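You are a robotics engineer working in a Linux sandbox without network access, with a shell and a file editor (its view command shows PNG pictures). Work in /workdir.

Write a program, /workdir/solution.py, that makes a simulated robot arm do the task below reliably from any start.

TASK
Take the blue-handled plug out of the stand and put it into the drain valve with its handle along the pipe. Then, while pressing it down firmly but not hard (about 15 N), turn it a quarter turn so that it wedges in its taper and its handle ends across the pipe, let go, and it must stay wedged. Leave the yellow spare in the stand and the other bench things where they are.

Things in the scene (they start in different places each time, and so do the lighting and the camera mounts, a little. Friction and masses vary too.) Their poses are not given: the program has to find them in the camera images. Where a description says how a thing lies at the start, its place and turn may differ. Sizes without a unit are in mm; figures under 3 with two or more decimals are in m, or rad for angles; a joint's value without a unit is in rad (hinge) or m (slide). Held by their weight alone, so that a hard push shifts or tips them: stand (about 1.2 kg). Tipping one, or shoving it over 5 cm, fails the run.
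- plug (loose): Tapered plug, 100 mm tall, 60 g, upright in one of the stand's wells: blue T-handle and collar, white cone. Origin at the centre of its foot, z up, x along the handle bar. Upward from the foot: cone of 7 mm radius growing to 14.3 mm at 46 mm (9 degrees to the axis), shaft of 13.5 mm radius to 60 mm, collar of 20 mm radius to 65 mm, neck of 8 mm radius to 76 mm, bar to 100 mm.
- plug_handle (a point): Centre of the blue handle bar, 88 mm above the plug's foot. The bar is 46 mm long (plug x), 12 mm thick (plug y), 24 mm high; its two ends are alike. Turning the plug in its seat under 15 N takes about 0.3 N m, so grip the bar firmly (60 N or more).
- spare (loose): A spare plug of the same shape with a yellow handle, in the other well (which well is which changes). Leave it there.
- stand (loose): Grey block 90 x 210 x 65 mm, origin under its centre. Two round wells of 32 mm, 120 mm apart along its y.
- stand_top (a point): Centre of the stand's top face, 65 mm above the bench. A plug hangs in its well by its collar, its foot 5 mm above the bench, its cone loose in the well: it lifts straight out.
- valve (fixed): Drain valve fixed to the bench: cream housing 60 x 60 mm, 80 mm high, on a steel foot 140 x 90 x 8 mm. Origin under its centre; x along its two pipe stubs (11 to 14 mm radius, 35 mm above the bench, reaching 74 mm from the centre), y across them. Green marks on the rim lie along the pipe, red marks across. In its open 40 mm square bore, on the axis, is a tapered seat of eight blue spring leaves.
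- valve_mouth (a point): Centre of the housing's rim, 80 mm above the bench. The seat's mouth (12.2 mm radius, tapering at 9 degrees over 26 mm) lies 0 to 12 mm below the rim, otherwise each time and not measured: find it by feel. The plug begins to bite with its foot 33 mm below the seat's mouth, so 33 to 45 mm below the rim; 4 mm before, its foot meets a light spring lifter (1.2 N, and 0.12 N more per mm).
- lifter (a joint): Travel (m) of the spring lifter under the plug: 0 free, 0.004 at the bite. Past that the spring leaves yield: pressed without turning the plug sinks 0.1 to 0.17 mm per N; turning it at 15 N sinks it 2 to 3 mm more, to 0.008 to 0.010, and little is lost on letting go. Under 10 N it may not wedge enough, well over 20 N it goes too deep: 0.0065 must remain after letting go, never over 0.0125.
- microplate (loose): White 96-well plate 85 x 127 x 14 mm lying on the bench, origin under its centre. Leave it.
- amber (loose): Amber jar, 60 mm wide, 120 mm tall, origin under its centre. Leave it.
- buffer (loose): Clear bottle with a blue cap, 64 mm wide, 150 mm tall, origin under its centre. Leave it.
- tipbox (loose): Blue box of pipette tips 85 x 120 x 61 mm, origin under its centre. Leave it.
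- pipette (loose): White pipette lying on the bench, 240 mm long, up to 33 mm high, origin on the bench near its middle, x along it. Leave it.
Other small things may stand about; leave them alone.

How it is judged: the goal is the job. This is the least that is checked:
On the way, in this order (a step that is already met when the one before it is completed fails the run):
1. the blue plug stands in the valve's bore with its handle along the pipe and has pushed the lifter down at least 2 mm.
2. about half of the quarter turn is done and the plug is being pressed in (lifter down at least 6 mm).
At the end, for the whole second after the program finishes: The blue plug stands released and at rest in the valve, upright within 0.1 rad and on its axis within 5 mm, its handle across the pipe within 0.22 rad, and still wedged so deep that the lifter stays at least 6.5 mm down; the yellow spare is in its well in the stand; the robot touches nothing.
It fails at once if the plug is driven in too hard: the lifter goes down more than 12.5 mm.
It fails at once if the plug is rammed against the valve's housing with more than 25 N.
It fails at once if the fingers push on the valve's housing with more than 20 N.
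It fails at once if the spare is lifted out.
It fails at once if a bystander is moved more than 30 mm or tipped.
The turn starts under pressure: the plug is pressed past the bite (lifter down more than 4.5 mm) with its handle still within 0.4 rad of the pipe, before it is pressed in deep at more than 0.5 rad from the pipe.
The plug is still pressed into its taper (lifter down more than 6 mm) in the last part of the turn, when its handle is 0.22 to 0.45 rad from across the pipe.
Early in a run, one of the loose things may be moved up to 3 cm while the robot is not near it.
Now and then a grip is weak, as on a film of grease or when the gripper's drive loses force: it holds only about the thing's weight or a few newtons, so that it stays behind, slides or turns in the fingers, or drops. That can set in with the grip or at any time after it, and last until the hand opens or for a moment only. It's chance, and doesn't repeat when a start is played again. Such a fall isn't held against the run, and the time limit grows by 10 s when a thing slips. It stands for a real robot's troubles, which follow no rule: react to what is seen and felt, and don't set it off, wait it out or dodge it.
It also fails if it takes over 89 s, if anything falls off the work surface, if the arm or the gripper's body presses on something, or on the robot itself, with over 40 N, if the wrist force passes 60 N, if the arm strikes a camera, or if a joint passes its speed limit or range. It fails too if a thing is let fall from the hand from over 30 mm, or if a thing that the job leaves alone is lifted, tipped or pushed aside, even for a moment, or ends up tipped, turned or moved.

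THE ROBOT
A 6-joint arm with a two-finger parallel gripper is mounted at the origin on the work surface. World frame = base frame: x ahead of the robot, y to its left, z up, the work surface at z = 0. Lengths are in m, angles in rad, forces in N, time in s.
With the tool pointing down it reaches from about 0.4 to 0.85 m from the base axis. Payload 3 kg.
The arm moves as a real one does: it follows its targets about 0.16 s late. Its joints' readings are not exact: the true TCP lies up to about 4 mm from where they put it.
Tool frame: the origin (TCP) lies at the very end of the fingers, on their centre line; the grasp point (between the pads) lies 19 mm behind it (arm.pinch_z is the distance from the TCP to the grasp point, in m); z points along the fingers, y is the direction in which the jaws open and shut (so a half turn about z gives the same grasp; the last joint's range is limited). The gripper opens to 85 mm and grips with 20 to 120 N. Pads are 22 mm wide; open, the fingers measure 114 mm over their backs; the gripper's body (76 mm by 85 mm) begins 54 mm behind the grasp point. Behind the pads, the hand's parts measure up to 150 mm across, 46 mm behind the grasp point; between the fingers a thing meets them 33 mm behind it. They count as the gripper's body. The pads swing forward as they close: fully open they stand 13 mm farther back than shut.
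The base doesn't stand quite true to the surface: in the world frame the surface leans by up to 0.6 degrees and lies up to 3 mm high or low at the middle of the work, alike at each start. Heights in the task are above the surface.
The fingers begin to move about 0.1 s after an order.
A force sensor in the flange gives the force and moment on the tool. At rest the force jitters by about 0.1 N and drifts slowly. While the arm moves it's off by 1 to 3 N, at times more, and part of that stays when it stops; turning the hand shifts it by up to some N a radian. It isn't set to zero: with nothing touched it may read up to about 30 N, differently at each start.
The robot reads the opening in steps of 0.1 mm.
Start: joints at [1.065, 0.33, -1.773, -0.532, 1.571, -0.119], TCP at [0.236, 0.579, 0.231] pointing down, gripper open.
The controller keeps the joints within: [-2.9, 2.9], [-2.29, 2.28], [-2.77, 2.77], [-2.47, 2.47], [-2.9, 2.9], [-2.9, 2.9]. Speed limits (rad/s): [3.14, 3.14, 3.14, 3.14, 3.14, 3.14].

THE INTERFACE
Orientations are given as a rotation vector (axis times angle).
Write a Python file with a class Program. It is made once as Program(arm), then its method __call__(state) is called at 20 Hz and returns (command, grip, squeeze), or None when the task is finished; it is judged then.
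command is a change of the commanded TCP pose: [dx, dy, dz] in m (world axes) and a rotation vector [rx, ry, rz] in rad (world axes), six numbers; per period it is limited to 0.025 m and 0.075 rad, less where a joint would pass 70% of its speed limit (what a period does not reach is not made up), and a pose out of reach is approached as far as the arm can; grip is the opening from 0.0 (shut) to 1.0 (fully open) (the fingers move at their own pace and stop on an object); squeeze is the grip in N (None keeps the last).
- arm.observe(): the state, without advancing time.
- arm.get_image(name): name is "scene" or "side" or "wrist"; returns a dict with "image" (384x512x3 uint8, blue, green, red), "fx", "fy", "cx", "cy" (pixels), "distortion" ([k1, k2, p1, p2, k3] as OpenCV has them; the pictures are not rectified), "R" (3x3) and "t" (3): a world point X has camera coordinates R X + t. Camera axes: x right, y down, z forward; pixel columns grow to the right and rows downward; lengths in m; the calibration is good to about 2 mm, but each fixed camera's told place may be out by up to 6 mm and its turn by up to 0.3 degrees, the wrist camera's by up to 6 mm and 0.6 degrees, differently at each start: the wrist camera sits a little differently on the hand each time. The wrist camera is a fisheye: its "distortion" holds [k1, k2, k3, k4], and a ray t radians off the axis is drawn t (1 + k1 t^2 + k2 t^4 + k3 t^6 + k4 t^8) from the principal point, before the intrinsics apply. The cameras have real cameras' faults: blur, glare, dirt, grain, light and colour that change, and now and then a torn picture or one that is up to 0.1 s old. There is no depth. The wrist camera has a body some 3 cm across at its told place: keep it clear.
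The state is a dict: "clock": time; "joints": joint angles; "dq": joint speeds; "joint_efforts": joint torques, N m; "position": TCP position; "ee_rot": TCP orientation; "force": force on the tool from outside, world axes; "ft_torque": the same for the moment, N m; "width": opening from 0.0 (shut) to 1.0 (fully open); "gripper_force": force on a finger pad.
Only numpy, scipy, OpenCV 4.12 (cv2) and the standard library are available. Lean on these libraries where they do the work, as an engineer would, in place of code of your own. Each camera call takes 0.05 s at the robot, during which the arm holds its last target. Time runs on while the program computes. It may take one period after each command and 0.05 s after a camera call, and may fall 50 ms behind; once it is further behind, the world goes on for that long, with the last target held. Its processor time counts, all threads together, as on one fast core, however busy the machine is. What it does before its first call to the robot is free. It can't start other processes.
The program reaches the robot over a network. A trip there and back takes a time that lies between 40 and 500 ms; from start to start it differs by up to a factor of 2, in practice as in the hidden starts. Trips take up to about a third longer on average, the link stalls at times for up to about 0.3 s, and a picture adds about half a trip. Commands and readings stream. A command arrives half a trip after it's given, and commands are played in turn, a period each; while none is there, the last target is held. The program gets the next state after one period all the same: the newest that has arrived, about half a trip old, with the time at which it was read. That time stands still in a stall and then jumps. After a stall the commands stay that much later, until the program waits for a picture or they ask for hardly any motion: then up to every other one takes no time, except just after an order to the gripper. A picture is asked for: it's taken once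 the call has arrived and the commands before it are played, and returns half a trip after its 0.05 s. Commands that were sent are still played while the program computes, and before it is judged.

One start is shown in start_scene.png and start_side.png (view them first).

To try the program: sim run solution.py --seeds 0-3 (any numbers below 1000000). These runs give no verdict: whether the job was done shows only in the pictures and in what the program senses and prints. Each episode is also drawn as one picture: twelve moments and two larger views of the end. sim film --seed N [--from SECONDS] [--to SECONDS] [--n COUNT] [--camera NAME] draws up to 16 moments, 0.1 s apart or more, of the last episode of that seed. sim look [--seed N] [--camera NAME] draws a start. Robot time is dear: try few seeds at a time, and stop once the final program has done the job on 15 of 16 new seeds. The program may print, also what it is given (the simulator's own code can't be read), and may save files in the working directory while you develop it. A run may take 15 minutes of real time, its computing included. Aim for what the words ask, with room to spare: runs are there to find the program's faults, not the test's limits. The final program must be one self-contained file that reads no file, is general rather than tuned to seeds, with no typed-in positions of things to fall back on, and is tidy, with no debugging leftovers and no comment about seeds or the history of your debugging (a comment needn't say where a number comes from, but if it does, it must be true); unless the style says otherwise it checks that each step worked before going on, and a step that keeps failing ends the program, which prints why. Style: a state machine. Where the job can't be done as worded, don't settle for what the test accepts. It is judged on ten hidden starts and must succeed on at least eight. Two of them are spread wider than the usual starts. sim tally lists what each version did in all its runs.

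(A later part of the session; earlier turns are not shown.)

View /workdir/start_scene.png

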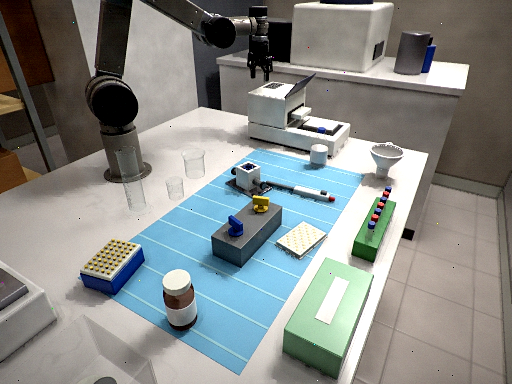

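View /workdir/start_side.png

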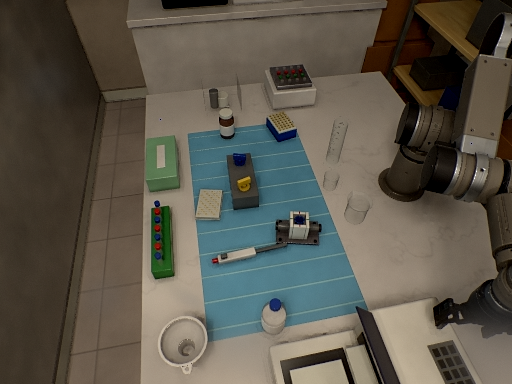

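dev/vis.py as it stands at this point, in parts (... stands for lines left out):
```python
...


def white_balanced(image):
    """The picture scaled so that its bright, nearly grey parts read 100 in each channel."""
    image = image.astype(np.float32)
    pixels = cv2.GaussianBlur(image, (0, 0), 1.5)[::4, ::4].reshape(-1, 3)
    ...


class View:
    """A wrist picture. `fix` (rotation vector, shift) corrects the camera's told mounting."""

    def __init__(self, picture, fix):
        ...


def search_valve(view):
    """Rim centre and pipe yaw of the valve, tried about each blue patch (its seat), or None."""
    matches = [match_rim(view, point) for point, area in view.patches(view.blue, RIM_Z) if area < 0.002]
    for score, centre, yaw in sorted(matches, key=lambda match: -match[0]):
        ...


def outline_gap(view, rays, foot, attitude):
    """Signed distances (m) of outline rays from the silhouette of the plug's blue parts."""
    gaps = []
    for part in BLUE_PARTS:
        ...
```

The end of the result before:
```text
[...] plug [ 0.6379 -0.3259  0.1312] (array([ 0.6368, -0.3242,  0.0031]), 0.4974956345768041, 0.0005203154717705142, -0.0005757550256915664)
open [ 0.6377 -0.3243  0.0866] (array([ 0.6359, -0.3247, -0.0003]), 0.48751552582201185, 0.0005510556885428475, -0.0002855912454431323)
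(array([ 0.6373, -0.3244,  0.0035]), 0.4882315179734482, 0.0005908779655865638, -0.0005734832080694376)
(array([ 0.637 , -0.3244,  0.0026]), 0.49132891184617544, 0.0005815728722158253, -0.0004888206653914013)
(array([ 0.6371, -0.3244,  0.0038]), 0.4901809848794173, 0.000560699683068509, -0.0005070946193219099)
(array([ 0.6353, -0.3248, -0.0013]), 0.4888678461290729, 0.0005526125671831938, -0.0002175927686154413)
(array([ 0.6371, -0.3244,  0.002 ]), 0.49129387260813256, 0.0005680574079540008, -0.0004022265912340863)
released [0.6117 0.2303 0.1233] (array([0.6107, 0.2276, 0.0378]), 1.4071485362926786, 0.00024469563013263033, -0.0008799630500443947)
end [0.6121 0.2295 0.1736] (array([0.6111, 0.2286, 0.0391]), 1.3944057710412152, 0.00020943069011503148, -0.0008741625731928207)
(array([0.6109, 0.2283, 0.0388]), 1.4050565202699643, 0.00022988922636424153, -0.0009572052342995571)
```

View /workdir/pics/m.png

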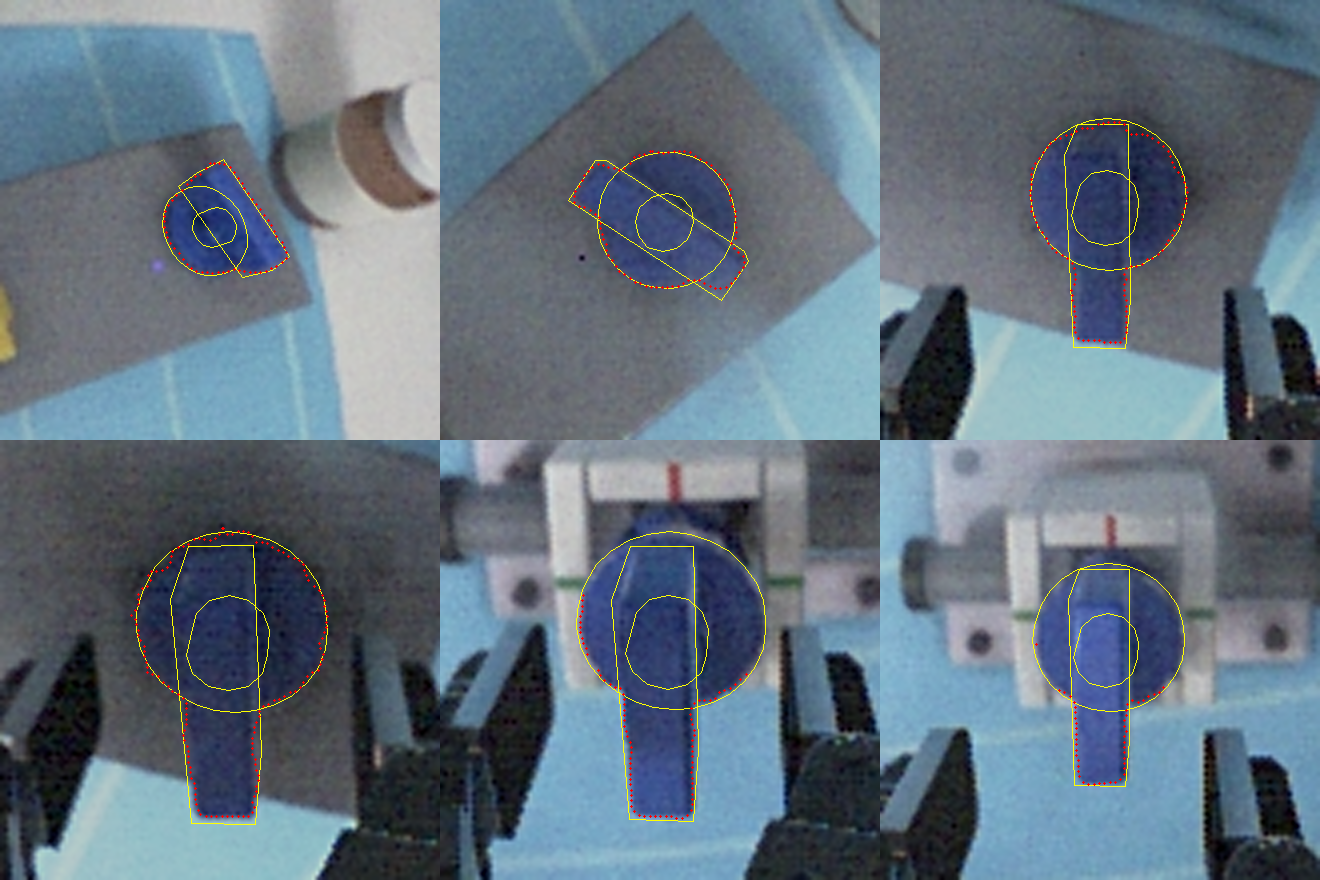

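```bash
cd /workdir; cat > solution.py <<'E'
"""Take the blue plug from the stand, seat it in the drain valve and wedge it with a quarter turn.

A state machine. Each state is a generator that yields once per control period and returns the
next state. Everything is located with the wrist camera, whose mounting error is measured on the
valve's rim marks; the seat's depth is found by feel.
"""
from collections import Counter, deque
from enum import Enum, auto

import cv2
import numpy as np
from scipy.ndimage import gaussian_filter1d, map_coordinates
from scipy.optimize import least_squares
from scipy.signal import fftconvolve
from scipy.spatial.transform import Rotation as Rot

cv2.setNumThreads(1)

# The things (m). Heights on the plug are above its foot.
RIM_Z = 0.080                   # valve's rim above the bench
RIM_OUT, RIM_IN = 0.030, 0.020  # half widths of the housing and of its bore
MARK_RADIUS = 0.025             # middle of the rim's green and red marks
BITE_DEPTHS = 0.033, 0.045      # the plug bites with its foot this far below the rim
FOOT_IN_STAND = 0.005           # foot above the bench while the plug hangs in its well
WELL_SPACING = 0.120
BLUE_Z = 0.080                  # middle of the plug's blue parts
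GRIP_Z = 0.081                  # fingertips: on the bar, above the neck, which is thicker than it
CLEAR_Z = 0.165                 # above all that stands around the stand and the valve

# The robot.
DT = 0.05
FULL_OPENING = 0.085
HALF_OPEN = 0.5
SQUEEZE = 80.0
BAR_OPENINGS = 0.007, 0.0125    # what the gripper reads on the bar, its pads being soft
LOOKOUT_Z = 0.26
LOOKOUTS = ((0.49, 0.3), (0.49, -0.25), (0.65, -0.25), (0.65, 0.3), (0.45, 0.7), (0.45, -0.7))  # radius, bearing

# Pressing.
PRESS = 15.0                    # N
BITE_FORCE = 6.0                # N, clear of the lifter's spring and the sensor's error
STIFFNESS = 4500.0              # N/m, arm and seat in series
PRESS_GAIN = 0.0006             # m/s per N
SIDE_GAIN = 0.00012             # m/s per N
IN_FLIGHT = 12                  # periods between a command and the reading that shows it
TURN_RATE = 0.3                 # rad/s

# Seeing.
FAINT = 0.07                    # least tint that counts as blue or yellow
SIGHT = 0.55                    # farthest that things are recognised (m)

MAX_VISITS = 4                  # a state that is needed more often than this ends the program


def cylinder(radius, z0, z1, sides):
    angles = np.linspace(0, 2 * np.pi, sides, endpoint=False)
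    return np.array([[radius * np.cos(a), radius * np.sin(a), z] for z in (z0, z1) for a in angles])


COLLAR = cylinder(0.020, 0.060, 0.065, 28)
NECK = cylinder(0.008, 0.065, 0.076, 12)
BAR = np.array([[x, y, z] for x in (-0.023, 0.023) for y in (-0.006, 0.006) for z in (0.076, 0.100)])
UP = np.array([0.0, 0.0, 1.0])


def turned(yaw):
    return Rot.from_rotvec(yaw * UP)


def pointing_down(yaw):
    return turned(yaw) * Rot.from_rotvec([np.pi, 0, 0])


def bearing(vector):
    return np.arctan2(vector[1], vector[0])


def alike(yaw, near):
    """The direction of a two-ended thing, as the angle closest to `near`."""
    return near + (yaw - near + np.pi / 2) % np.pi - np.pi / 2


# ------------------------------------------------------------------------------------- vision

def white_balanced(image):
    """The picture scaled so that its bright, nearly grey parts read 100 in each channel."""
    image = image.astype(np.float32)
    pixels = cv2.GaussianBlur(image, (0, 0), 1.5)[::4, ::4].reshape(-1, 3)
    top = pixels.max(1)
    pixels = pixels[(top >= np.median(top)) & (top <= max(245, np.percentile(top, 60)))]
    saturation = np.ptp(pixels, axis=1) / (pixels.max(1) + 1)
    grey = np.median(pixels[saturation <= np.percentile(saturation, 45)], axis=0)
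    return image * 100 / (grey + 1)


class View:
    """A wrist picture. `fix` (rotation vector, shift) corrects the camera's told mounting."""

    def __init__(self, picture, fix):
        self.image = white_balanced(picture["image"])
        b, g, r = cv2.split(cv2.GaussianBlur(self.image, (0, 0), 0.8))
        self.blue = (b - g - np.abs(g - r) / 2) / (b + g + 20)  # about zero on grey and light blue
        self.yellow = (np.minimum(g, r) - b) / (b + g + 20)
        self.K = np.array([[picture["fx"], 0, picture["cx"]], [0, picture["fy"], picture["cy"]], [0, 0, 1.0]])
        self.D = np.array(picture["distortion"], float)
        self.told = np.array(picture["R"], float), np.array(picture["t"], float)
        self.correct(fix)

    def correct(self, fix):
        turn = cv2.Rodrigues(np.array(fix[:3], float))[0]
        self.R, self.t = turn @ self.told[0], turn @ self.told[1] + fix[3:]
        self.origin = -self.R.T @ self.t

    def rays_to(self, points):
        """Rays (x/z, y/z in the camera's frame) to world points."""
        local = points @ self.R.T + self.t
        return local[:, :2] / np.maximum(local[:, 2:], 1e-3)

    def rays_of(self, pixels):
        return cv2.fisheye.undistortPoints(np.array(pixels, float)[None], self.K, self.D)[0]

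    def pixels(self, points):
        return cv2.fisheye.distortPoints(self.rays_to(points)[None], self.K, self.D)[0]

    def on_plane(self, rays, z):
        directions = np.c_[rays, np.ones(len(rays))] @ self.R
        return self.origin + directions * (z - self.origin[2]) / np.minimum(directions[:, 2:], -1e-3)

    def plan(self, centre, yaw, half, step):
        """The level square about `centre` as seen from above, and the coordinates along its sides."""
        axis = np.arange(-round(half / step), round(half / step) + 1) * step
        x, y = np.meshgrid(axis, axis)
        points = centre + turned(yaw).apply(np.c_[x.ravel(), y.ravel(), np.zeros(x.size)])
        grid = self.pixels(points).reshape(*x.shape, 2).astype(np.float32)
        return cv2.remap(self.image, grid, None, cv2.INTER_LINEAR), axis

    def patches(self, tint, z):
        """(centre on the plane z, area across the line of sight) of each patch of a tint."""
        mask = cv2.morphologyEx((tint > FAINT).astype(np.uint8), cv2.MORPH_OPEN, np.ones((3, 3), np.uint8))
        _, labels, stats, _ = cv2.connectedComponentsWithStats(mask)
        found = []
        for label, (x, y, w, h, area) in enumerate(stats):
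            if label == 0 or area < 25:
                continue
            values = tint[y:y + h, x:x + w] * (labels[y:y + h, x:x + w] == label)
            rows, columns = np.nonzero(values > 0.5 * np.percentile(values[values > 0], 75))
            point = self.on_plane(self.rays_of([[x + columns.mean(), y + rows.mean()]]), z)[0]
            distance = np.linalg.norm(point - self.origin)
            if distance < SIGHT:
                found.append((point, len(rows) * (distance / self.K[0, 0]) ** 2))
        return found


def match_rim(view, near):
    """(score, centre, pipe yaw) of what is most like the rim: bright frame, dark bore, marks."""
    step, reach = 0.002, 22
    plan, axis = view.plan(near, 0.0, 0.064, step)
    axis = axis[reach:-reach]
    logs = np.log(cv2.GaussianBlur(plan, (0, 0), 0.6) + 8)
    light, redness = (logs[..., 1] + logs[..., 2]) / 2, logs[..., 2] - logs[..., 1]
    x, y = np.meshgrid(*[np.arange(-reach, reach + 1) * step] * 2)

    def mean(image, region):
        return fftconvolve(image, (region / region.sum()).astype(np.float32), "valid")

    best = (0.0, near, 0.0)
    for yaw in np.arange(12) * np.pi / 24:
        u = np.abs(x * np.cos(yaw) + y * np.sin(yaw))
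        v = np.abs(y * np.cos(yaw) - x * np.sin(yaw))
        ring = np.maximum(u, v)
        rim = (ring > RIM_IN + 0.001) & (ring < RIM_OUT - 0.001)
        level = mean(light, rim)
        spread = np.sqrt(np.maximum(mean(light ** 2, rim) - level ** 2, 0))
        frame = np.maximum(level - mean(light, ring < RIM_IN - 0.001) - spread, 0)
        marks = mean(redness, rim & (u < 0.002)) - mean(redness, rim & (v < 0.002))
        score = frame * np.abs(marks)
        i, j = np.unravel_index(score.argmax(), score.shape)
        if score[i, j] > best[0]:
            best = (score[i, j], near + [axis[j], axis[i], 0], yaw + np.pi / 2 * (marks[i, j] < 0))
    return best


def find_marks(view, centre, yaw):
    """Rays to the four rim marks of a valve within a few mm of (centre, yaw), or None."""
    found = []
    for k in range(4):
        heading = yaw + k * np.pi / 2
        mark = centre + turned(heading).apply([MARK_RADIUS, 0, 0])
        plan, axis = view.plan(mark, heading, 0.0085, 0.0005)
        profile = gaussian_filter1d(plan[:, np.abs(axis) < 0.003].mean(1), 1.5, axis=0)
        profile /= np.percentile(profile, 75, axis=0) + 1
        tint = (profile[:, 1] - profile[:, 2]) * (-1) ** k  # green and red by turns
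        dark = 1 - profile[:, 0]
        peak = np.argmax((tint + dark / 2) * (np.abs(axis) < 0.005))
        if tint[peak] < 0.025 or dark[peak] < 0.08:
            return None
        weight = np.maximum(dark - 0.4 * dark[peak], 0) * (np.abs(axis - axis[peak]) < 0.004)
        found.append(mark + turned(heading).apply([0, np.average(axis, weights=weight), 0]))
    return view.rays_to(np.array(found))


def search_valve(view):
    """Rim centre and pipe yaw of the valve, tried about each blue patch (its seat), or None."""
    matches = [match_rim(view, point) for point, area in view.patches(view.blue, RIM_Z) if area < 0.002]
    for score, centre, yaw in sorted(matches, key=lambda match: -match[0]):
        if score > 0.05 and find_marks(view, centre, yaw) is not None:
            return centre, yaw
    return None


def fit_valve(sightings, centre, yaw):
    """Rim centre, pipe yaw and camera fix that explain all (view, marks); each view's misfit (m)."""
    def off_line(p):
        headings = p[3] + np.arange(4) * np.pi / 2
        across = np.c_[-np.sin(headings), np.cos(headings), np.zeros(4)]
        gaps = []
        for view, marks in sightings:
            view.correct(p[4:])
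            gaps.append(((view.on_plane(marks, p[2]) - p[:3]) * across).sum(1))
        return np.array(gaps)

    def residuals(p):
        return np.r_[off_line(p).ravel() / 0.00025, (p[2] - RIM_Z) / 0.003, p[4:7] / 0.005, p[7:] / 0.003]

    p = least_squares(residuals, np.r_[centre, yaw, np.zeros(6)], loss="soft_l1", f_scale=2, x_scale=0.01).x
    return p[:3], p[3], p[4:], np.abs(off_line(p)).max(1)


def blue_outline(view, middle):
    """Rays along the outline of the largest blue patch about a world point, or None."""
    zoom = 3
    radius = 0.045 * view.K[0, 0] / np.linalg.norm(middle - view.origin)
    pixel = view.pixels(middle[None])[0]
    x0, y0 = np.maximum(pixel - radius, 0).astype(int)
    x1, y1 = np.maximum(pixel + radius, 0).astype(int)
    crop = view.blue[y0:y1, x0:x1]
    if (crop > FAINT).sum() < 60:
        return None
    mask = cv2.resize(crop, None, fx=zoom, fy=zoom, interpolation=cv2.INTER_CUBIC) > np.median(crop[crop > FAINT]) / 2
    contours, _ = cv2.findContours(mask.astype(np.uint8), cv2.RETR_EXTERNAL, cv2.CHAIN_APPROX_NONE)
    outline = max(contours, key=cv2.contourArea)[::4, 0]
    return view.rays_of((outline + 0.5) / zoom - 0.5 + [x0, y0]) if len(outline) > 20 else None


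def outline_gaps(view, rays, foot, attitude):
    """Signed distances (m) of outline rays from the silhouette of the plug's blue parts."""
    gaps = []
    for part in (COLLAR, NECK, BAR):
        corners = view.rays_to(foot + part @ attitude.T)
        hull = corners[cv2.convexHull(corners.astype(np.float32), returnPoints=False)[:, 0]]
        edges = np.roll(hull, -1, axis=0) - hull
        normals = edges[:, ::-1] * [1, -1] / (np.linalg.norm(edges, axis=1, keepdims=True) + 1e-12)
        gaps.append((rays @ normals.T - (hull * normals).sum(1)).max(1))
    return np.min(gaps, axis=0) * np.linalg.norm(foot + BLUE_Z * attitude[:, 2] - view.origin)


def fit_plug(sightings, foot, height_doubt, yaw=None):
    """(foot, handle yaw, misfit) of an upright plug near `foot` from (view, outline); None if unlike."""
    def gaps(p):  # p: foot, yaw, and how far blur moves the outline outward
        attitude = turned(p[3]).as_matrix()
        return np.concatenate([outline_gaps(view, rays, p[:3], attitude) for view, rays in sightings]) - p[4]

    def residuals(p):
        return np.r_[gaps(p) / 0.0005, 4 * (p[2] - foot[2]) / height_doubt, 4 * p[4] / 0.0005]

    starts = [np.r_[foot, a, 0] for a in (np.arange(8) * np.pi / 8 if yaw is None else [yaw])]
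    starts.sort(key=lambda p: np.abs(gaps(p)).mean())
    fits = [least_squares(residuals, p, loss="soft_l1", x_scale=[1e-3, 1e-3, 1e-3, 0.05, 1e-3], ftol=1e-3, max_nfev=25)
            for p in starts[:4]]
    p = min(fits, key=lambda fit: fit.cost).x
    misfit = np.abs(gaps(p)).mean()
    if misfit > 0.0018 or abs(p[4]) > 0.002 or abs(p[2] - foot[2]) > 0.010 + 2 * height_doubt:
        return None
    return p[:3], p[3], misfit


def search_plug(view):
    """(foot, handle yaw, misfit) of the blue plug in the stand, a well away from the spare, or None."""
    def patches(tint):
        return [point for point, area in view.patches(tint, FOOT_IN_STAND + BLUE_Z) if 0.0007 < area < 0.0028]

    spares = patches(view.yellow)
    fits = []
    for middle in patches(view.blue):
        if any(abs(np.linalg.norm(middle - spare) - WELL_SPACING) < 0.018 for spare in spares):
            rays = blue_outline(view, middle)
            if rays is not None:
                fits.append(fit_plug([(view, rays)], middle - BLUE_Z * UP, 0.003))
    return min(filter(None, fits), key=lambda fit: fit[2], default=None)


def collar_edge(view, foot, yaw):
    """(rise, contrast) of the collar's near edge, which the fingers don't hide, about where expected."""
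    rises = np.arange(-0.024, 0.0101, 0.0005)
    angles = yaw + np.linspace(-1.2, 1.2, 31)
    arc = np.c_[np.cos(angles), np.sin(angles), np.zeros(len(angles))]

    def blueness(radius):
        points = foot + radius * arc + (0.061 + rises[:, None, None]) * UP
        pixels = view.pixels(points.reshape(-1, 3))
        return np.maximum(map_coordinates(view.blue, pixels.T[::-1], order=1), 0).reshape(len(rises), -1).mean(1)

    contrast = gaussian_filter1d(blueness(0.0185) - blueness(0.0215), 2)
    return rises[contrast.argmax()], contrast.max()


# ------------------------------------------------------------------------------------- control

class ForceZero:
    """What the wrist sensor reads with nothing touched: a fixed part and one that turns with the hand."""

    def __init__(self):
        self.rows, self.readings = [], []
        self.fixed, self.turning = np.zeros(3), np.zeros(3)

    def note(self, state):
        self.rows.append(np.c_[np.eye(3), Rot.from_rotvec(state["ee_rot"]).as_matrix()])
        self.readings.append(state["force"])

    def fit(self):
        self.turning = np.linalg.lstsq(np.vstack(self.rows), np.concatenate(self.readings), rcond=None)[0][3:]

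    def tare(self, states):
        self.fixed = self.fixed + np.mean([self.load(state) for state in states], axis=0)

    def load(self, state):
        return state["force"] - self.fixed - Rot.from_rotvec(state["ee_rot"]).apply(self.turning)


class State(Enum):
    FIND_VALVE = auto()
    MEASURE_VALVE = auto()
    FIND_PLUG = auto()
    GRASP = auto()
    LIFT = auto()
    CARRY = auto()
    INSERT = auto()
    TURN = auto()
    RELEASE = auto()
    INSPECT = auto()
    DONE = auto()
    FAILED = auto()


class Program:
    def __init__(self, arm):
        self.arm = arm
        self.machine = self.run()
        self.recent = deque(maxlen=5)        # the latest robot states
        self.position = self.attitude = None  # commanded pose of the TCP
        self.grip = 1.0
        self.trouble = None                  # what went wrong last
        self.zero = ForceZero()
        self.sinks = deque(maxlen=IN_FLIGHT)
        self.fix = np.zeros(6)               # correction of the wrist camera's mounting
        self.lookouts = deque(LOOKOUTS)
        self.rim = self.pipe = None          # the valve: centre of its rim, yaw of its pipe
        self.foot = self.handle = None       # the plug when last seen: its foot, yaw of its handle
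        self.sightings = []                  # the (view, outline) which that rests on
        self.in_valve = False
        self.grip_z = GRIP_Z                 # fingertips above the foot of the plug in the hand
        self.edge = None                     # collar_edge just after gripping
        self.bite_z = None                   # height of the foot when it bit
        self.across = None                   # the hand's yaw at the end of the turn, once that has begun

    def __call__(self, state):
        self.recent.append(state)
        if self.position is None:
            self.position, self.attitude = np.array(state["position"]), Rot.from_rotvec(state["ee_rot"])
        if self.rim is None or not self.sightings:
            self.zero.note(state)
        self.command = np.zeros(6)
        if next(self.machine, False) is False:
            return None
        return self.command, self.grip, SQUEEZE

    def run(self):
        state, visits = State.FIND_VALVE, Counter()
        yield from self.move(self.position + 0.05 * UP)
        while state not in (State.DONE, State.FAILED):
            visits[state] += 1
            if visits[state] > MAX_VISITS:
                state = self.after(f"{state.name} keeps failing: {self.trouble}", State.FAILED)
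            else:
                state = yield from getattr(self, state.name.lower())()
        print("Done: the plug is wedged with its handle across the pipe." if state is State.DONE
              else f"Giving up: {self.trouble}.")

    def after(self, trouble, state):
        """Note what went wrong and pass on the state that deals with it."""
        self.trouble = trouble
        if state is not State.FAILED:
            print(f"{self.state['clock']:.1f} s: {trouble}; next {state.name}")
        return state

    # ----- readings

    @property
    def state(self):
        return self.recent[-1]

    @property
    def yaw(self):
        return bearing(self.attitude.apply([1, 0, 0]))

    @property
    def opening(self):
        return self.state["width"] * FULL_OPENING

    @property
    def foot_z(self):
        return self.state["position"][2] - self.grip_z

    def empty(self):
        return self.opening < BAR_OPENINGS[0] / 2

    def firm(self):
        """Whether the pads are on the bar with their full force."""
        force = max(state["gripper_force"] for state in list(self.recent)[-2:])
        return BAR_OPENINGS[0] < self.opening < BAR_OPENINGS[1] and force > SQUEEZE / 2

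    def stalled(self):
        return self.state["clock"] == self.recent[-2]["clock"]

    # ----- actions

    def step(self, position, attitude):
        self.command = np.r_[position - self.position, (attitude * self.attitude.inv()).as_rotvec()]
        self.position, self.attitude = position, attitude
        yield

    def hold(self, seconds):
        for _ in range(round(seconds / DT)):
            yield

    def move(self, position, attitude=None, speed=0.4, until=lambda: False):
        """A straight move that starts and ends gently; `speed` is its peak."""
        start, facing = self.position, self.attitude
        turn = np.zeros(3) if attitude is None else (attitude * facing.inv()).as_rotvec()
        seconds = max(0.4, 1.5 * np.linalg.norm(position - start) / speed, 1.5 * np.linalg.norm(turn) / 1.35)
        for u in np.linspace(0, 1, int(seconds / DT) + 2)[1:]:
            if until():
                return
            u = u * u * (3 - 2 * u)
            yield from self.step(start + u * (position - start), Rot.from_rotvec(u * turn) * facing)

    def travel(self, position, attitude):
        """Move to a pose, first rising clear of the things on the bench."""
        if self.position[2] < CLEAR_Z - 0.005:
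            yield from self.move(np.r_[self.position[:2], CLEAR_Z], speed=0.2)
        yield from self.move(position, attitude)

    def look(self, settle=0.4):
        """A picture with the arm at rest. If the arm stopped short, go on from where it is."""
        yield from self.hold(settle)
        view = View(self.arm.get_image("wrist"), self.fix)
        yield
        position, attitude = np.array(self.state["position"]), Rot.from_rotvec(self.state["ee_rot"])
        astray = np.linalg.norm(position - self.position) > 0.004 or (attitude * self.attitude.inv()).magnitude() > 0.03
        if astray and np.abs(self.state["dq"]).max() < 0.01:
            self.position, self.attitude = position, attitude
        return view

    def look_out(self):
        """A picture from the next of the lookouts, which together cover the arm's reach."""
        radius, angle = self.lookouts[0]
        self.lookouts.rotate(-1)
        yield from self.travel(turned(angle).apply([radius, 0, LOOKOUT_Z]), pointing_down(angle))
        return (yield from self.look())

    def measure_plug(self, settle=0.4):
        """Add a picture to the sightings of the plug and fit it anew; whether that worked."""
        for _ in range(2):
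            view = yield from self.look(settle)
            rays = blue_outline(view, self.foot + BLUE_Z * UP)
            if rays is not None and self.in_valve:  # over the bore the seat's blue joins the plug's
                on_rim = turned(-self.pipe).apply(view.on_plane(rays, self.rim[2]) - self.rim)
                rays = rays[np.abs(on_rim[:, :2]).max(1) > RIM_IN + 0.003]
            if rays is None or len(rays) < 20:
                continue
            sightings = self.sightings + [(view, rays)]
            fit = fit_plug(sightings, self.foot, 0.01 if self.in_valve else 0.004, self.handle)
            if fit and fit[2] < 0.0012:
                self.sightings, (self.foot, self.handle, _) = sightings, fit
                return True
        return False

    def measure_slip(self):
        """How far the plug has slid down in the fingers since it was gripped; None if it is gone."""
        for _ in range(2):
            view = yield from self.look(0.3)
            if self.empty():
                return None
            rise, contrast = collar_edge(view, self.state["position"] - GRIP_Z * UP, self.yaw)
            if contrast > 0.3 * self.edge[1]:
                return self.edge[0] - rise
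        return None

    def press(self, turn=0.0):
        """One period of pressing down with PRESS while giving way to sideways force.

        The force still to come from commands on their way is counted in, so delay doesn't overshoot.
        """
        load = self.zero.load(self.state)
        sink = PRESS_GAIN * DT * (PRESS - load[2] - STIFFNESS * sum(self.sinks))
        side = SIDE_GAIN * DT * np.sign(load[:2]) * np.clip(np.abs(load[:2]) - 1.0, 0, 10)
        if self.stalled():
            sink, side, turn = 0.0, np.zeros(2), 0.0
        sink = np.clip(sink, -0.005 * DT, 0.005 * DT)
        self.sinks.append(sink)
        yield from self.step(self.position + np.r_[side, -sink], turned(turn) * self.attitude)

    def open_hand(self):
        self.grip = HALF_OPEN
        for _ in range(40):
            yield
            if self.state["width"] > HALF_OPEN - 0.1:
                return True
        return False

    def lost(self):
        """The plug has left the fingers: look for it in the valve if it was over that, else in the stand."""
        yield from self.open_hand()
        over_valve = np.linalg.norm((self.position - self.rim)[:2]) < RIM_OUT
        return self.after("the plug slipped out of the fingers", State.INSPECT if over_valve else State.FIND_PLUG)

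    # ----- states

    def find_valve(self):
        for _ in LOOKOUTS:
            view = yield from self.look_out()
            valve = search_valve(view)
            if valve:
                self.rim, self.pipe = valve
                plug = search_plug(view)
                if plug:
                    self.foot, self.handle, _ = plug
                return State.MEASURE_VALVE
        return self.after("the valve is nowhere to be seen", State.FAILED)

    def measure_valve(self):
        """See the rim from several sides and tilts, which also shows how the camera sits on the hand."""
        self.grip = HALF_OPEN
        sightings, yaws = [], []
        for yaw, back, tilt in ((0, 0, 0.3), (1.3, 0.05, 0), (0, 0.05, -0.3), (-1.3, 0, 0)):
            attitude = pointing_down(bearing(self.rim) + yaw) * Rot.from_rotvec([tilt, 0, 0])
            yield from self.move(self.rim - attitude.apply([back, 0, CLEAR_Z + 0.005 - RIM_Z]), attitude)
            for _ in range(2):
                view = yield from self.look()
                _, centre, pipe = match_rim(view, self.rim)
                marks = find_marks(view, centre, alike(pipe, self.pipe))
                if marks is not None:
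                    sightings.append((view, marks))
                    yaws.append(yaw)
                    break
            if not sightings:
                break
        while len(sightings) >= 3 and np.ptp(yaws) > 1:
            rim, pipe, fix, misfits = fit_valve(sightings, self.rim, self.pipe)
            if misfits.max() < 0.0007:
                self.rim, self.pipe, self.fix = rim, pipe, fix
                self.zero.fit()
                return State.FIND_PLUG
            del sightings[misfits.argmax()], yaws[misfits.argmax()]
        return self.after("the valve's marks were not seen alike from close by", State.FIND_VALVE)

    def find_plug(self):
        """Find the plug in the stand and measure it with the camera straight above it."""
        self.in_valve = False
        for _ in range(len(LOOKOUTS) + 1):
            if self.foot is None:
                plug = search_plug((yield from self.look_out()))
                if not plug:
                    continue
                self.foot, self.handle, _ = plug
            attitude = pointing_down(alike(self.handle, bearing(self.foot)))
            yield from self.travel(np.r_[self.foot[:2], CLEAR_Z + 0.005] - attitude.apply([0.06, 0, 0]), attitude)
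            view = yield from self.look()
            plug = search_plug(view)
            if plug:
                self.foot, self.handle, _ = plug
                self.sightings = [(view, blue_outline(view, self.foot + BLUE_Z * UP))]
                yield from self.move(self.foot + 0.125 * UP, pointing_down(alike(self.handle, self.yaw)))
                return State.GRASP
            self.foot = None
        return self.after("the blue plug is not in the stand", State.FAILED)

    def grasp(self):
        """Lower the open fingers beside the bar, measure once more, and close them."""
        again = State.INSPECT if self.in_valve else State.FIND_PLUG
        yield from self.move(self.foot + GRIP_Z * UP, pointing_down(alike(self.handle, self.yaw)), speed=0.12)
        if not (yield from self.measure_plug()):
            return self.after("the plug is not where it was seen", again)
        self.zero.tare([self.state])
        if self.in_valve:
            self.foot[:2] = self.rim[:2]
        for _ in range(3):
            yield from self.move(self.foot + GRIP_Z * UP, pointing_down(alike(self.handle, self.yaw)), speed=0.05)
            self.grip = 0.0
            view = yield from self.look(0.8)
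            if self.firm():
                self.grip_z = GRIP_Z
                self.edge = collar_edge(view, self.state["position"] - GRIP_Z * UP, self.yaw)
                return State.INSERT if self.in_valve else State.LIFT
            if self.opening > BAR_OPENINGS[1] and self.state["gripper_force"] > SQUEEZE / 2:
                self.foot = self.foot + 0.004 * UP  # the pads are on the neck
            yield from self.open_hand()
        return self.after("the grip on the handle is not firm", again)

    def lift(self):
        """Lift the plug halfway out of its well and see that it comes along."""
        seat = self.position
        yield from self.move(seat + 0.03 * UP, speed=0.08)
        slip = yield from self.measure_slip()
        if slip is None:
            return (yield from self.lost())
        if slip < 0.004 and self.firm():
            return State.CARRY
        yield from self.move(seat + (max(slip, 0) + 0.003) * UP, speed=0.08)
        yield from self.hold(0.3)
        yield from self.open_hand()
        return self.after("the grip is weak, so the plug was put back", State.FIND_PLUG)

    def carry(self):
        """Bring the plug over the valve, handle along the pipe, and see how it sits in the fingers."""
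        height = CLEAR_Z + GRIP_Z - 0.005
        along = pointing_down(alike(self.pipe, bearing(self.rim)))
        yield from self.move(np.r_[self.position[:2], height], speed=0.25, until=self.empty)
        yield from self.move(np.r_[self.rim[:2], height], along, until=self.empty)
        yield from self.move(self.rim + (GRIP_Z + 0.035) * UP, speed=0.2, until=self.empty)
        slip = yield from self.measure_slip()
        if slip is None:
            return (yield from self.lost())
        if slip > 0.004:
            self.grip_z += slip
        yield from self.move(self.rim + (self.grip_z - 0.018) * UP, speed=0.08, until=self.empty)
        yield from self.hold(0.8)
        self.zero.tare(self.recent)
        self.in_valve = True
        return State.INSERT

    def insert(self):
        """Feel down to the seat, handle along the pipe, and press."""
        along = alike(self.pipe, self.yaw)
        if self.across is None and abs(along - self.yaw) > 0.1:
            yield from self.move(self.position + 0.005 * UP, speed=0.02)
            yield from self.move(self.position, pointing_down(along))
        self.sinks.clear()
        steady = 0
        for _ in range(round(20 / DT)):
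            yield from self.press()
            force = self.zero.load(self.state)[2]
            depth = self.rim[2] - self.foot_z
            if self.empty():
                return (yield from self.lost())
            if force > BITE_FORCE and depth < BITE_DEPTHS[0] - 0.012:
                return self.after("the plug is stopped short of the seat", State.CARRY)
            if depth > BITE_DEPTHS[1] + 0.016:
                return self.after("the plug slides up in the fingers", State.RELEASE)
            if force < BITE_FORCE and self.across is None:
                self.bite_z = self.foot_z
            seated = force > PRESS / 2 or depth > BITE_DEPTHS[1] or self.across is not None
            if seated and (not self.firm() or self.grip_z > GRIP_Z):
                return self.after("the grip is too poor for turning", State.RELEASE)
            steady = steady + 1 if abs(force - PRESS) < 2 else 0
            if steady >= 6:
                return State.TURN
        return self.after("the pressing force doesn't settle", State.RELEASE)

    def turn(self):
        """Turn the handle across the pipe, only while the plug is being pressed."""
        if self.across is None:
            along = alike(self.pipe, self.yaw)
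            self.across = along + np.copysign(np.pi / 2, bearing(self.rim) - along)
        rate, settled = 0.0, 0
        for _ in range(round(20 / DT)):
            load = self.zero.load(self.state)
            if not self.firm():
                return self.after("the grip gave way in the turn", State.RELEASE)
            if np.linalg.norm(load) > 2.5 * PRESS:
                return self.after("the plug jams in the turn", State.RELEASE)
            if self.rim[2] - self.foot_z > BITE_DEPTHS[1] + 0.020:
                return self.after("the plug slides up in the fingers", State.RELEASE)
            wanted = TURN_RATE * np.clip((load[2] - 0.55 * PRESS) / (0.3 * PRESS), 0, 1)
            rate += 0.25 * (wanted - rate)
            left = self.across - self.yaw
            yield from self.press(np.clip(left, -rate * DT, rate * DT))
            settled += abs(left) < 1e-3
            if settled >= IN_FLIGHT:
                return State.RELEASE
        return self.after("the turn doesn't get to its end", State.RELEASE)

    def release(self):
        if not (yield from self.open_hand()):
            return self.after("the gripper doesn't open", State.FAILED)
        return State.INSPECT

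    def inspect(self):
        """See how the plug stands in the valve; take hold of it again unless the job is done."""
        yield from self.move(np.r_[self.position[:2], self.rim[2] + 0.09], speed=0.12)
        yield from self.move(self.rim + 0.09 * UP)
        self.in_valve, self.sightings, self.handle = True, [], None
        self.foot = self.rim - np.mean(BITE_DEPTHS) * UP
        if not (yield from self.measure_plug()) or np.linalg.norm((self.foot - self.rim)[:2]) > 0.008:
            return self.after("the plug doesn't stand in the valve", State.FAILED)
        if self.across is None:
            return State.GRASP
        if self.foot[2] > self.bite_z + 0.004:
            self.across = None
            return self.after("the plug has come loose", State.GRASP)
        if abs(alike(self.handle, self.across) - self.across) > 0.12:
            return self.after("the handle is not yet across the pipe", State.GRASP)
        return State.DONE
E
cat > dev/wrap.py <<'E'


# ---- development wrapper: logs states, pictures and fits
import pickle, time, traceback
np.set_printoptions(precision=4, suppress=True, linewidth=170, legacy='1.25')
_P = Program
def _spy(name):
    f = globals()[name]
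    def g(*a, **k):
        r = f(*a, **k); _LOG.append('%s %s' % (name, r)); return r
    globals()[name] = g
_LOG = []
for _n in ('fit_valve', 'fit_plug', 'collar_edge'): _spy(_n)
class _Arm:
    def __init__(s, arm, p): s.arm, s.p = arm, p
    def get_image(s, n):
        im = s.arm.get_image(n); s.p.pics.append((s.p.tag, n, im, s.arm.observe(), s.p.position.copy(), s.p.attitude.as_rotvec())); return im
class Program(_P):
    def __init__(s, arm):
        s.pics, s.log, s.tag, s.line = [], [], '', []
        del _LOG[:]
        super().__init__(_Arm(arm, s))
        for st in State:
            n = st.name.lower()
            if hasattr(s, n): setattr(s, n, s._wrapped(n, getattr(s, n)))
    def _wrapped(s, n, f):
        def g():
            s.tag = n; s.line.append('%s@%.1f' % (n, s.state['clock'])); _LOG.append(s.line[-1])
            return (yield from f())
        return g
    def __call__(s, st):
        try: r = super().__call__(st)
        except Exception: print(traceback.format_exc()); r = None
        s.log.append((dict(st), s.position.copy(), s.attitude.as_rotvec(), s.tag, s.zero.load(st), s.grip))
        if r is None or (st['clock'] > 87 and len(s.log) % 20 == 0):
            name = '/workdir/data/r_%d.pkl' % (time.time() * 10 % 1e8)
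            info = {k: getattr(s, k, None) for k in ('rim', 'pipe', 'fix', 'foot', 'handle', 'bite_z', 'across', 'grip_z')}
            pickle.dump((s.log, s.pics, info, list(_LOG)), open(name, 'wb'))
            print(name, ' '.join(s.line))
            T = [l for l in s.log if l[3] == 'turn']
            if T and s.foot is not None and s.handle is not None and s.across is not None:
                F = np.array([l[4] for l in T]); z = np.array([l[0]['position'][2] for l in T]) - s.grip_z
                print('turn Fz %.1f..%.1f mean %.1f side max %.1f | bite depth %.1f, past bite: start %.1f end %.1f seen %.1f | xy %.1f yaw err %.3f | rim %s' % (
                    F[:, 2].min(), F[:, 2].max(), F[:, 2].mean(), np.hypot(F[:, 0], F[:, 1]).max(), (s.rim[2] - s.bite_z) * 1e3, (s.bite_z - z[0]) * 1e3, (s.bite_z - z[-1]) * 1e3,
                    (s.bite_z - s.foot[2]) * 1e3, np.linalg.norm((s.foot - s.rim)[:2]) * 1e3, alike(s.handle, s.across) - s.across, s.rim))
        return r
E
cat > dev/show.py <<'E'
import pickle,sys,glob,numpy as np
from scipy.spatial.transform import Rotation as Rot
np.set_printoptions(precision=1,suppress=True,linewidth=170,floatmode='fixed',sign=' ')
f=sys.argv[1]; f=sorted(glob.glob('/workdir/data/r_*'))[int(f)] if len(f)<4 else f
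log,pics,info,L=pickle.load(open(f,'rb'))
print('\n'.join(L))
if len(sys.argv)>2:
  for st,p,r,tag,F,g in log[::int(sys.argv[4]) if len(sys.argv)>4 else 5]:
    if float(sys.argv[2])<=st['clock']<=float(sys.argv[3]):
        R=Rot.from_rotvec(st['ee_rot']).as_matrix(); o=info['rim']+[0,0,.081]
        print('%.2f %-7s'%(st['clock'],tag),(p-o)*1e3,(st['position']-o)*1e3,'%.2f'%np.arctan2(R[1,0],R[0,0]),F,'Tz %.2f w %.1f %.0f g%.1f'%(st['ft_torque'][2],st['width']*85,st['gripper_force'],g))
E
cat > dev/go.sh <<'E'
cd /workdir; cat solution.py dev/wrap.py $2 > dev/logged.py; sim run dev/logged.py --seeds $1
E
bash dev/go.sh 2-3; python3 dev/show.py -1 24 60
```

```text
seed 2: ran (45.13 s, 0.08 s of it while the program computed)
  peaks (forces smoothed over 0.04 s; joint_speed as a share of its limit): {'wrist_N': 19.04, 'joint_speed': 0.62}
  printed:
    Done: the plug is wedged with its handle across the pipe.
    /workdir/data/r_92189387.pkl find_valve@0.4 measure_valve@3.0 find_plug@11.0 grasp@15.6 lift@18.6 carry@19.9 insert@24.6 turn@33.9 release@41.3 inspect@41.8
    turn Fz 9.5..19.0 mean 13.0 side max 4.4 | bite depth 43.2, past bite: start 1.0 end 3.8 seen 0.6 | xy 3.3 yaw err -0.026 | rim [0.5239 0.1719 0.0808]
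seed 3: ran (43.36 s, 0.33 s of it while the program computed)
  peaks (forces smoothed over 0.04 s; joint_speed as a share of its limit): {'wrist_N': 20.67, 'joint_speed': 0.58}
  printed:
    Done: the plug is wedged with its handle across the pipe.
    /workdir/data/r_92189376.pkl find_valve@0.4 measure_valve@3.1 find_plug@11.2 grasp@14.0 lift@16.8 carry@18.1 insert@23.4 turn@31.9 release@39.5 inspect@40.0
    turn Fz 6.9..20.7 mean 13.5 side max 6.4 | bite depth 40.5, past bite: start 1.2 end 3.9 seen 12.2 | xy 4.3 yaw err 0.007 | rim [0.4636 0.2295 0.0812]
seed 2 drawn, picture: /workdir/pics/film_13_2.png
seed 3 drawn, picture: /workdir/pics/film_13_3.png
2 run
find_valve@0.4
fit_plug (array([ 0.4718, -0.1081,  0.0045]), -0.11347724279052598, 0.00037798670609372133)
measure_valve@3.0
fit_valve (array([0.5239, 0.1719, 0.0808]), 2.652175446558858, array([-0.0023,  0.0008, -0.0025,  0.0004,  0.0052,  0.0002]), array([0.0001, 0.0001, 0.0001, 0.0001]))
find_plug@11.0
fit_plug (array([ 0.4747, -0.1044,  0.0048]), -0.14774095689323127, 0.0003590939369150173)
fit_plug (array([ 0.4755, -0.1036,  0.0047]), -0.118695569028615, 0.00024893492170427277)
grasp@15.6
fit_plug (array([ 0.4754, -0.1037,  0.0041]), -0.13045611139320848, 0.00043836097913637815)
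collar_edge (0.0015000000000000221, 0.13886207)
lift@18.6
collar_edge (0.0015000000000000221, 0.13450108)
carry@19.9
collar_edge (0.002500000000000023, 0.12005688)
insert@24.6
turn@33.9
release@41.3
inspect@41.8
fit_plug (array([0.526 , 0.1743, 0.037 ]), 1.0557146699929958, 0.00019824028009211484)
24.11 carry   [  0.0   0.0 -18.0] [  0.2   0.1 -16.6] -0.49 [ 0.4  0.6 -0.1] Tz -0.01 w 10.1 79 g0.0
24.35 carry   [  0.0   0.0 -18.0] [  0.3   0.1 -17.4] -0.49 [ 0.3  0.2  0.1] Tz 0.01 w 10.1 79 g0.0
24.61 insert  [  0.0   0.0 -18.3] [  0.3   0.2 -17.4] -0.49 [-0.0 -0.0 -0.1] Tz 0.00 w 10.1 79 g0.0
24.85 insert  [  0.0   0.0 -19.5] [  0.2   0.1 -17.4] -0.49 [-0.1 -0.1  0.0] Tz 0.01 w 10.1 79 g0.0
25.06 insert  [  0.0   0.0 -20.5] [  0.3   0.2 -18.1] -0.49 [-0.2  0.0 -0.4] Tz 0.01 w 10.1 79 g0.0
25.37 insert  [  0.0   0.0 -21.1] [  0.2   0.1 -19.4] -0.49 [-0.3  0.1 -0.7] Tz 0.00 w 10.1 79 g0.0
25.62 insert  [  0.0   0.0 -22.1] [  0.3   0.1 -20.0] -0.49 [-0.5 -0.1 -0.4] Tz -0.00 w 10.1 79 g0.0
25.87 insert  [  0.0   0.0 -23.0] [  0.3   0.1 -20.9] -0.49 [ 0.0 -0.0 -0.3] Tz 0.01 w 10.1 79 g0.0
26.10 insert  [  0.0   0.0 -23.8] [  0.2   0.1 -21.9] -0.49 [ 0.0 -0.2 -0.1] Tz 0.01 w 10.1 79 g0.0
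26.36 insert  [  0.0   0.0 -24.7] [  0.2   0.1 -22.7] -0.49 [-0.3 -0.2 -0.4] Tz 0.00 w 10.1 79 g0.0
26.61 insert  [  0.0   0.0 -25.6] [  0.2   0.1 -23.5] -0.49 [-0.4 -0.6 -0.6] Tz 0.00 w 10.1 79 g0.0
26.85 insert  [  0.0   0.0 -26.4] [  0.2   0.1 -24.4] -0.49 [-0.5 -0.8  0.1] Tz -0.00 w 10.1 79 g0.0
27.11 insert  [  0.0   0.0 -27.3] [  0.2   0.1 -25.4] -0.49 [-0.7 -0.5 -0.4] Tz 0.01 w 10.1 79 g0.0
27.37 insert  [ -0.0   0.0 -28.2] [  0.2   0.1 -26.2] -0.49 [-1.0  0.1 -0.2] Tz -0.01 w 10.1 79 g0.0
27.62 insert  [ -0.0   0.0 -29.1] [  0.3   0.1 -27.1] -0.49 [-0.7 -0.4 -0.2] Tz 0.00 w 10.1 79 g0.0
27.87 insert  [ -0.0   0.0 -29.9] [  0.2   0.1 -28.0] -0.49 [-0.4 -0.1 -0.1] Tz -0.01 w 10.1 79 g0.0
28.11 insert  [ -0.0   0.0 -30.8] [  0.2   0.1 -28.8] -0.49 [-0.3  0.1 -0.1] Tz -0.01 w 10.1 79 g0.0
28.36 insert  [ -0.0   0.0 -31.7] [  0.2   0.1 -29.7] -0.49 [-0.3  0.0 -0.1] Tz 0.01 w 10.1 79 g0.0
28.62 insert  [ -0.0   0.0 -32.4] [  0.2   0.1 -30.6] -0.49 [ 0.1 -0.1 -0.3] Tz 0.02 w 10.1 79 g0.0
28.85 insert  [ -0.0   0.0 -33.3] [  0.2   0.1 -31.4] -0.49 [ 0.2 -0.1  0.3] Tz 0.01 w 10.1 79 g0.0
29.12 insert  [ -0.0   0.0 -34.2] [  0.2   0.1 -32.4] -0.49 [ 0.1 -0.2 -0.3] Tz 0.01 w 10.1 79 g0.0
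29.37 insert  [ -0.0   0.0 -35.0] [  0.2   0.1 -33.3] -0.49 [-0.3 -0.2 -0.1] Tz 0.00 w 10.1 79 g0.0
29.61 insert  [ -0.0   0.0 -35.9] [  0.2   0.1 -34.1] -0.49 [-0.6 -0.1 -0.0] Tz -0.01 w 10.1 79 g0.0
29.86 insert  [ -0.0   0.0 -36.8] [  0.2   0.1 -34.9] -0.49 [-0.8 -0.3 -0.3] Tz 0.01 w 10.1 79 g0.0
30.11 insert  [ -0.0   0.0 -37.7] [  0.2   0.1 -35.8] -0.49 [-0.6 -0.3 -0.3] Tz -0.01 w 10.1 79 g0.0
30.37 insert  [ -0.0   0.0 -38.5] [  0.2   0.1 -36.7] -0.49 [-0.5  0.0 -0.1] Tz -0.00 w 10.1 79 g0.0
30.61 insert  [ -0.0   0.0 -39.4] [  0.2   0.1 -37.5] -0.49 [-0.6  0.0 -0.3] Tz 0.00 w 10.1 79 g0.0
30.63 insert  [ -0.0   0.0 -39.6] [  0.2   0.1 -37.6] -0.49 [-0.9 -0.1 -0.3] Tz -0.01 w 10.1 79 g0.0
31.12 insert  [ -0.0   0.0 -40.7] [  0.3   0.1 -38.7] -0.49 [-0.4 -0.4  0.8] Tz -0.00 w 10.1 79 g0.0
31.35 insert  [ -0.0   0.0 -41.7] [  0.3   0.1 -39.2] -0.49 [-0.3 -0.2  0.6] Tz 0.00 w 10.1 79 g0.0
31.61 insert  [ -0.0   0.0 -42.3] [  0.3   0.1 -40.3] -0.49 [-0.1  0.4  0.5] Tz -0.00 w 10.1 79 g0.0
31.87 insert  [ -0.0   0.0 -43.2] [  0.3   0.1 -41.2] -0.49 [-0.1  0.8  0.9] Tz 0.00 w 10.1 79 g0.0
32.11 insert  [ -0.0   0.0 -44.0] [  0.2   0.1 -41.9] -0.49 [-0.1  0.1  1.1] Tz -0.01 w 10.1 79 g0.0
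32.36 insert  [ -0.0   0.0 -44.7] [  0.3   0.1 -42.7] -0.49 [ 0.4  0.3  1.9] Tz 0.01 w 10.1 79 g0.0
32.61 insert  [ -0.0   0.0 -45.1] [  0.4   0.2 -43.3] -0.49 [-1.6 -0.6  6.0] Tz -0.00 w 10.1 80 g0.0
32.87 insert  [ -0.1   0.0 -45.3] [  0.6   0.2 -43.8] -0.49 [-3.4 -0.8  9.6] Tz -0.02 w 10.1 80 g0.0
33.12 insert  [ -0.2  -0.0 -45.4] [  0.7   0.2 -44.0] -0.49 [-4.5 -1.0 11.9] Tz -0.01 w 10.1 80 g0.0
33.35 insert  [ -0.3  -0.0 -45.6] [  0.7   0.2 -44.1] -0.49 [-4.4 -1.2 12.5] Tz -0.00 w 10.1 81 g0.0
33.61 insert  [ -0.4  -0.0 -45.7] [  0.6   0.2 -44.1] -0.49 [-4.3 -0.9 13.1] Tz -0.01 w 10.1 81 g0.0
33.86 turn    [ -0.5  -0.0 -45.8] [  0.6   0.2 -44.2] -0.49 [-4.2 -0.9 13.3] Tz 0.00 w 10.1 81 g0.0
34.12 turn    [ -0.5  -0.0 -45.9] [  0.6   0.2 -44.2] -0.49 [-3.5 -0.7 13.4] Tz -0.01 w 10.1 81 g0.0
34.37 turn    [ -0.6  -0.0 -46.1] [  0.4   0.2 -44.4] -0.46 [-2.1  0.4 10.8] Tz -0.08 w 10.1 80 g0.0
34.60 turn    [ -0.6  -0.0 -46.4] [  0.4   0.2 -44.6] -0.41 [-1.2  0.7 10.2] Tz -0.11 w 10.1 80 g0.0
34.87 turn    [ -0.6  -0.0 -46.6] [  0.4   0.2 -44.7] -0.37 [-2.1 -0.4 12.1] Tz -0.10 w 10.1 80 g0.0
35.12 turn    [ -0.7  -0.0 -46.6] [  0.5   0.2 -44.9] -0.34 [-3.1 -0.5 13.3] Tz -0.12 w 10.1 81 g0.0
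35.36 turn    [ -0.7  -0.0 -46.8] [  0.4   0.2 -45.1] -0.29 [-1.6  0.5 11.2] Tz -0.13 w 10.1 80 g0.0
35.61 turn    [ -0.7  -0.0 -47.3] [  0.3   0.2 -45.2] -0.23 [-0.6  0.5 10.4] Tz -0.14 w 10.1 80 g0.0
35.86 turn    [ -0.7  -0.0 -47.2] [  0.4   0.2 -45.4] -0.17 [-1.8  0.4 13.8] Tz -0.16 w 10.1 81 g0.0
36.12 turn    [ -0.8  -0.0 -47.1] [  0.5   0.2 -45.5] -0.12 [-3.2  0.9 14.1] Tz -0.17 w 10.1 81 g0.0
36.37 turn    [ -0.8   0.0 -47.5] [  0.4   0.2 -45.6] -0.06 [-1.9  1.2 10.9] Tz -0.19 w 10.1 80 g0.0
36.62 turn    [ -0.8   0.0 -47.9] [  0.3   0.1 -45.6] 0.01 [-0.5  1.1 10.4] Tz -0.20 w 10.1 80 g0.0
36.87 turn    [ -0.8   0.0 -47.8] [  0.4   0.2 -45.8] 0.07 [-2.6  0.4 15.5] Tz -0.19 w 10.1 81 g0.0
37.12 turn    [ -0.9   0.0 -47.5] [  0.5   0.2 -46.0] 0.11 [-2.9  1.2 15.7] Tz -0.19 w 10.1 81 g0.0
37.37 turn    [ -0.9   0.0 -47.9] [  0.4   0.2 -46.0] 0.17 [-2.1  1.6 12.6] Tz -0.21 w 10.1 81 g0.0
37.59 turn    [ -1.0   0.0 -48.1] [  0.3   0.2 -46.1] 0.23 [-0.9  0.7 12.6] Tz -0.21 w 10.1 80 g0.0
37.87 turn    [ -1.0   0.0 -48.1] [  0.2   0.2 -46.2] 0.31 [  0.5   0.3  12.5] Tz -0.22 w 10.1 80 g0.0
38.12 turn    [ -1.0   0.0 -48.4] [  0.2   0.2 -46.2] 0.34 [  0.8   0.9  10.8] Tz -0.22 w 10.1 80 g0.0
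38.37 turn    [ -1.0   0.0 -48.7] [  0.2   0.2 -46.2] 0.40 [  0.8   1.6  11.1] Tz -0.24 w 10.1 80 g0.0
38.62 turn    [ -1.0   0.0 -48.2] [  0.5   0.3 -46.4] 0.46 [-3.6  0.1 17.9] Tz -0.22 w 10.1 81 g0.0
38.87 turn    [ -1.1   0.0 -48.2] [  0.5   0.3 -46.5] 0.52 [-3.8  0.2 14.5] Tz -0.24 w 10.1 81 g0.0
39.11 turn    [ -1.2   0.0 -48.8] [  0.5   0.3 -46.5] 0.58 [-3.5  0.1 10.6] Tz -0.25 w 10.1 80 g0.0
39.36 turn    [ -1.3   0.0 -48.8] [  0.4   0.3 -46.6] 0.66 [-2.0 -0.0 18.3] Tz -0.26 w 10.1 81 g0.0
39.62 turn    [ -1.3   0.0 -48.4] [  0.2   0.2 -46.7] 0.72 [-0.5  0.6 13.1] Tz -0.26 w 10.1 81 g0.0
39.86 turn    [ -1.3   0.0 -48.9] [  0.2   0.3 -46.7] 0.77 [-0.0  0.8 11.0] Tz -0.27 w 10.1 81 g0.0
40.12 turn    [ -1.3   0.0 -49.2] [  0.2   0.3 -46.7] 0.84 [-0.1  0.3 11.2] Tz -0.28 w 10.1 80 g0.0
40.36 turn    [ -1.3   0.0 -49.0] [  0.3   0.3 -46.7] 0.90 [-1.9  0.2 16.9] Tz -0.27 w 10.1 81 g0.0
40.61 turn    [ -1.3   0.0 -48.6] [  0.4   0.3 -46.9] 0.96 [-2.8 -0.1 18.2] Tz -0.26 w 10.1 81 g0.0
40.86 turn    [ -1.4   0.0 -48.9] [  0.3   0.4 -46.9] 1.02 [-2.2 -0.2 13.6] Tz -0.28 w 10.1 81 g0.0
41.11 turn    [ -1.4   0.0 -49.2] [  0.3   0.3 -46.9] 1.07 [-2.2 -0.5 12.5] Tz -0.28 w 10.1 81 g0.0
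41.36 release [ -1.4   0.0 -49.2] [  0.3   0.4 -46.9] 1.08 [-2.4 -0.1 12.2] Tz -0.26 w 10.1 81 g0.5
41.61 release [ -1.4   0.0 -49.2] [ -0.1   0.2 -47.4] 1.08 [-0.6 -0.5  0.1] Tz -0.05 w 13.7 0 g0.5
41.85 inspect [ -1.4   0.0 -43.2] [ -1.0   0.1 -48.5] 1.08 [-0.6 -0.3  0.3] Tz -0.05 w 42.5 0 g0.5
42.11 inspect [ -1.4   0.0 -17.2] [ -1.3   0.3 -48.9] 1.08 [-0.7  0.4  0.8] Tz -0.05 w 42.5 0 g0.5
42.37 inspect [-1.4  0.0  6.2] [ -4.6  -0.3 -34.0] 1.08 [ 0.3 -0.9  0.3] Tz -0.04 w 42.5 0 g0.5
42.61 inspect [-1.0  0.0  9.0] [-4.1 -0.2 -8.3] 1.08 [-0.1 -0.8 -0.5] Tz -0.04 w 42.5 0 g0.5
42.87 inspect [-0.0  0.0  9.0] [-2.3  0.1  6.8] 1.08 [-0.4 -0.6  0.1] Tz -0.04 w 42.5 0 g0.5
43.11 inspect [ 0.0  0.0  9.0] [-0.7  0.4  9.1] 1.08 [-1.2 -0.0 -0.1] Tz -0.04 w 42.5 0 g0.5
43.37 inspect [ 0.0  0.0  9.0] [ 0.1  0.6  9.9] 1.08 [-0.7 -0.3 -0.5] Tz -0.04 w 42.5 0 g0.5
```

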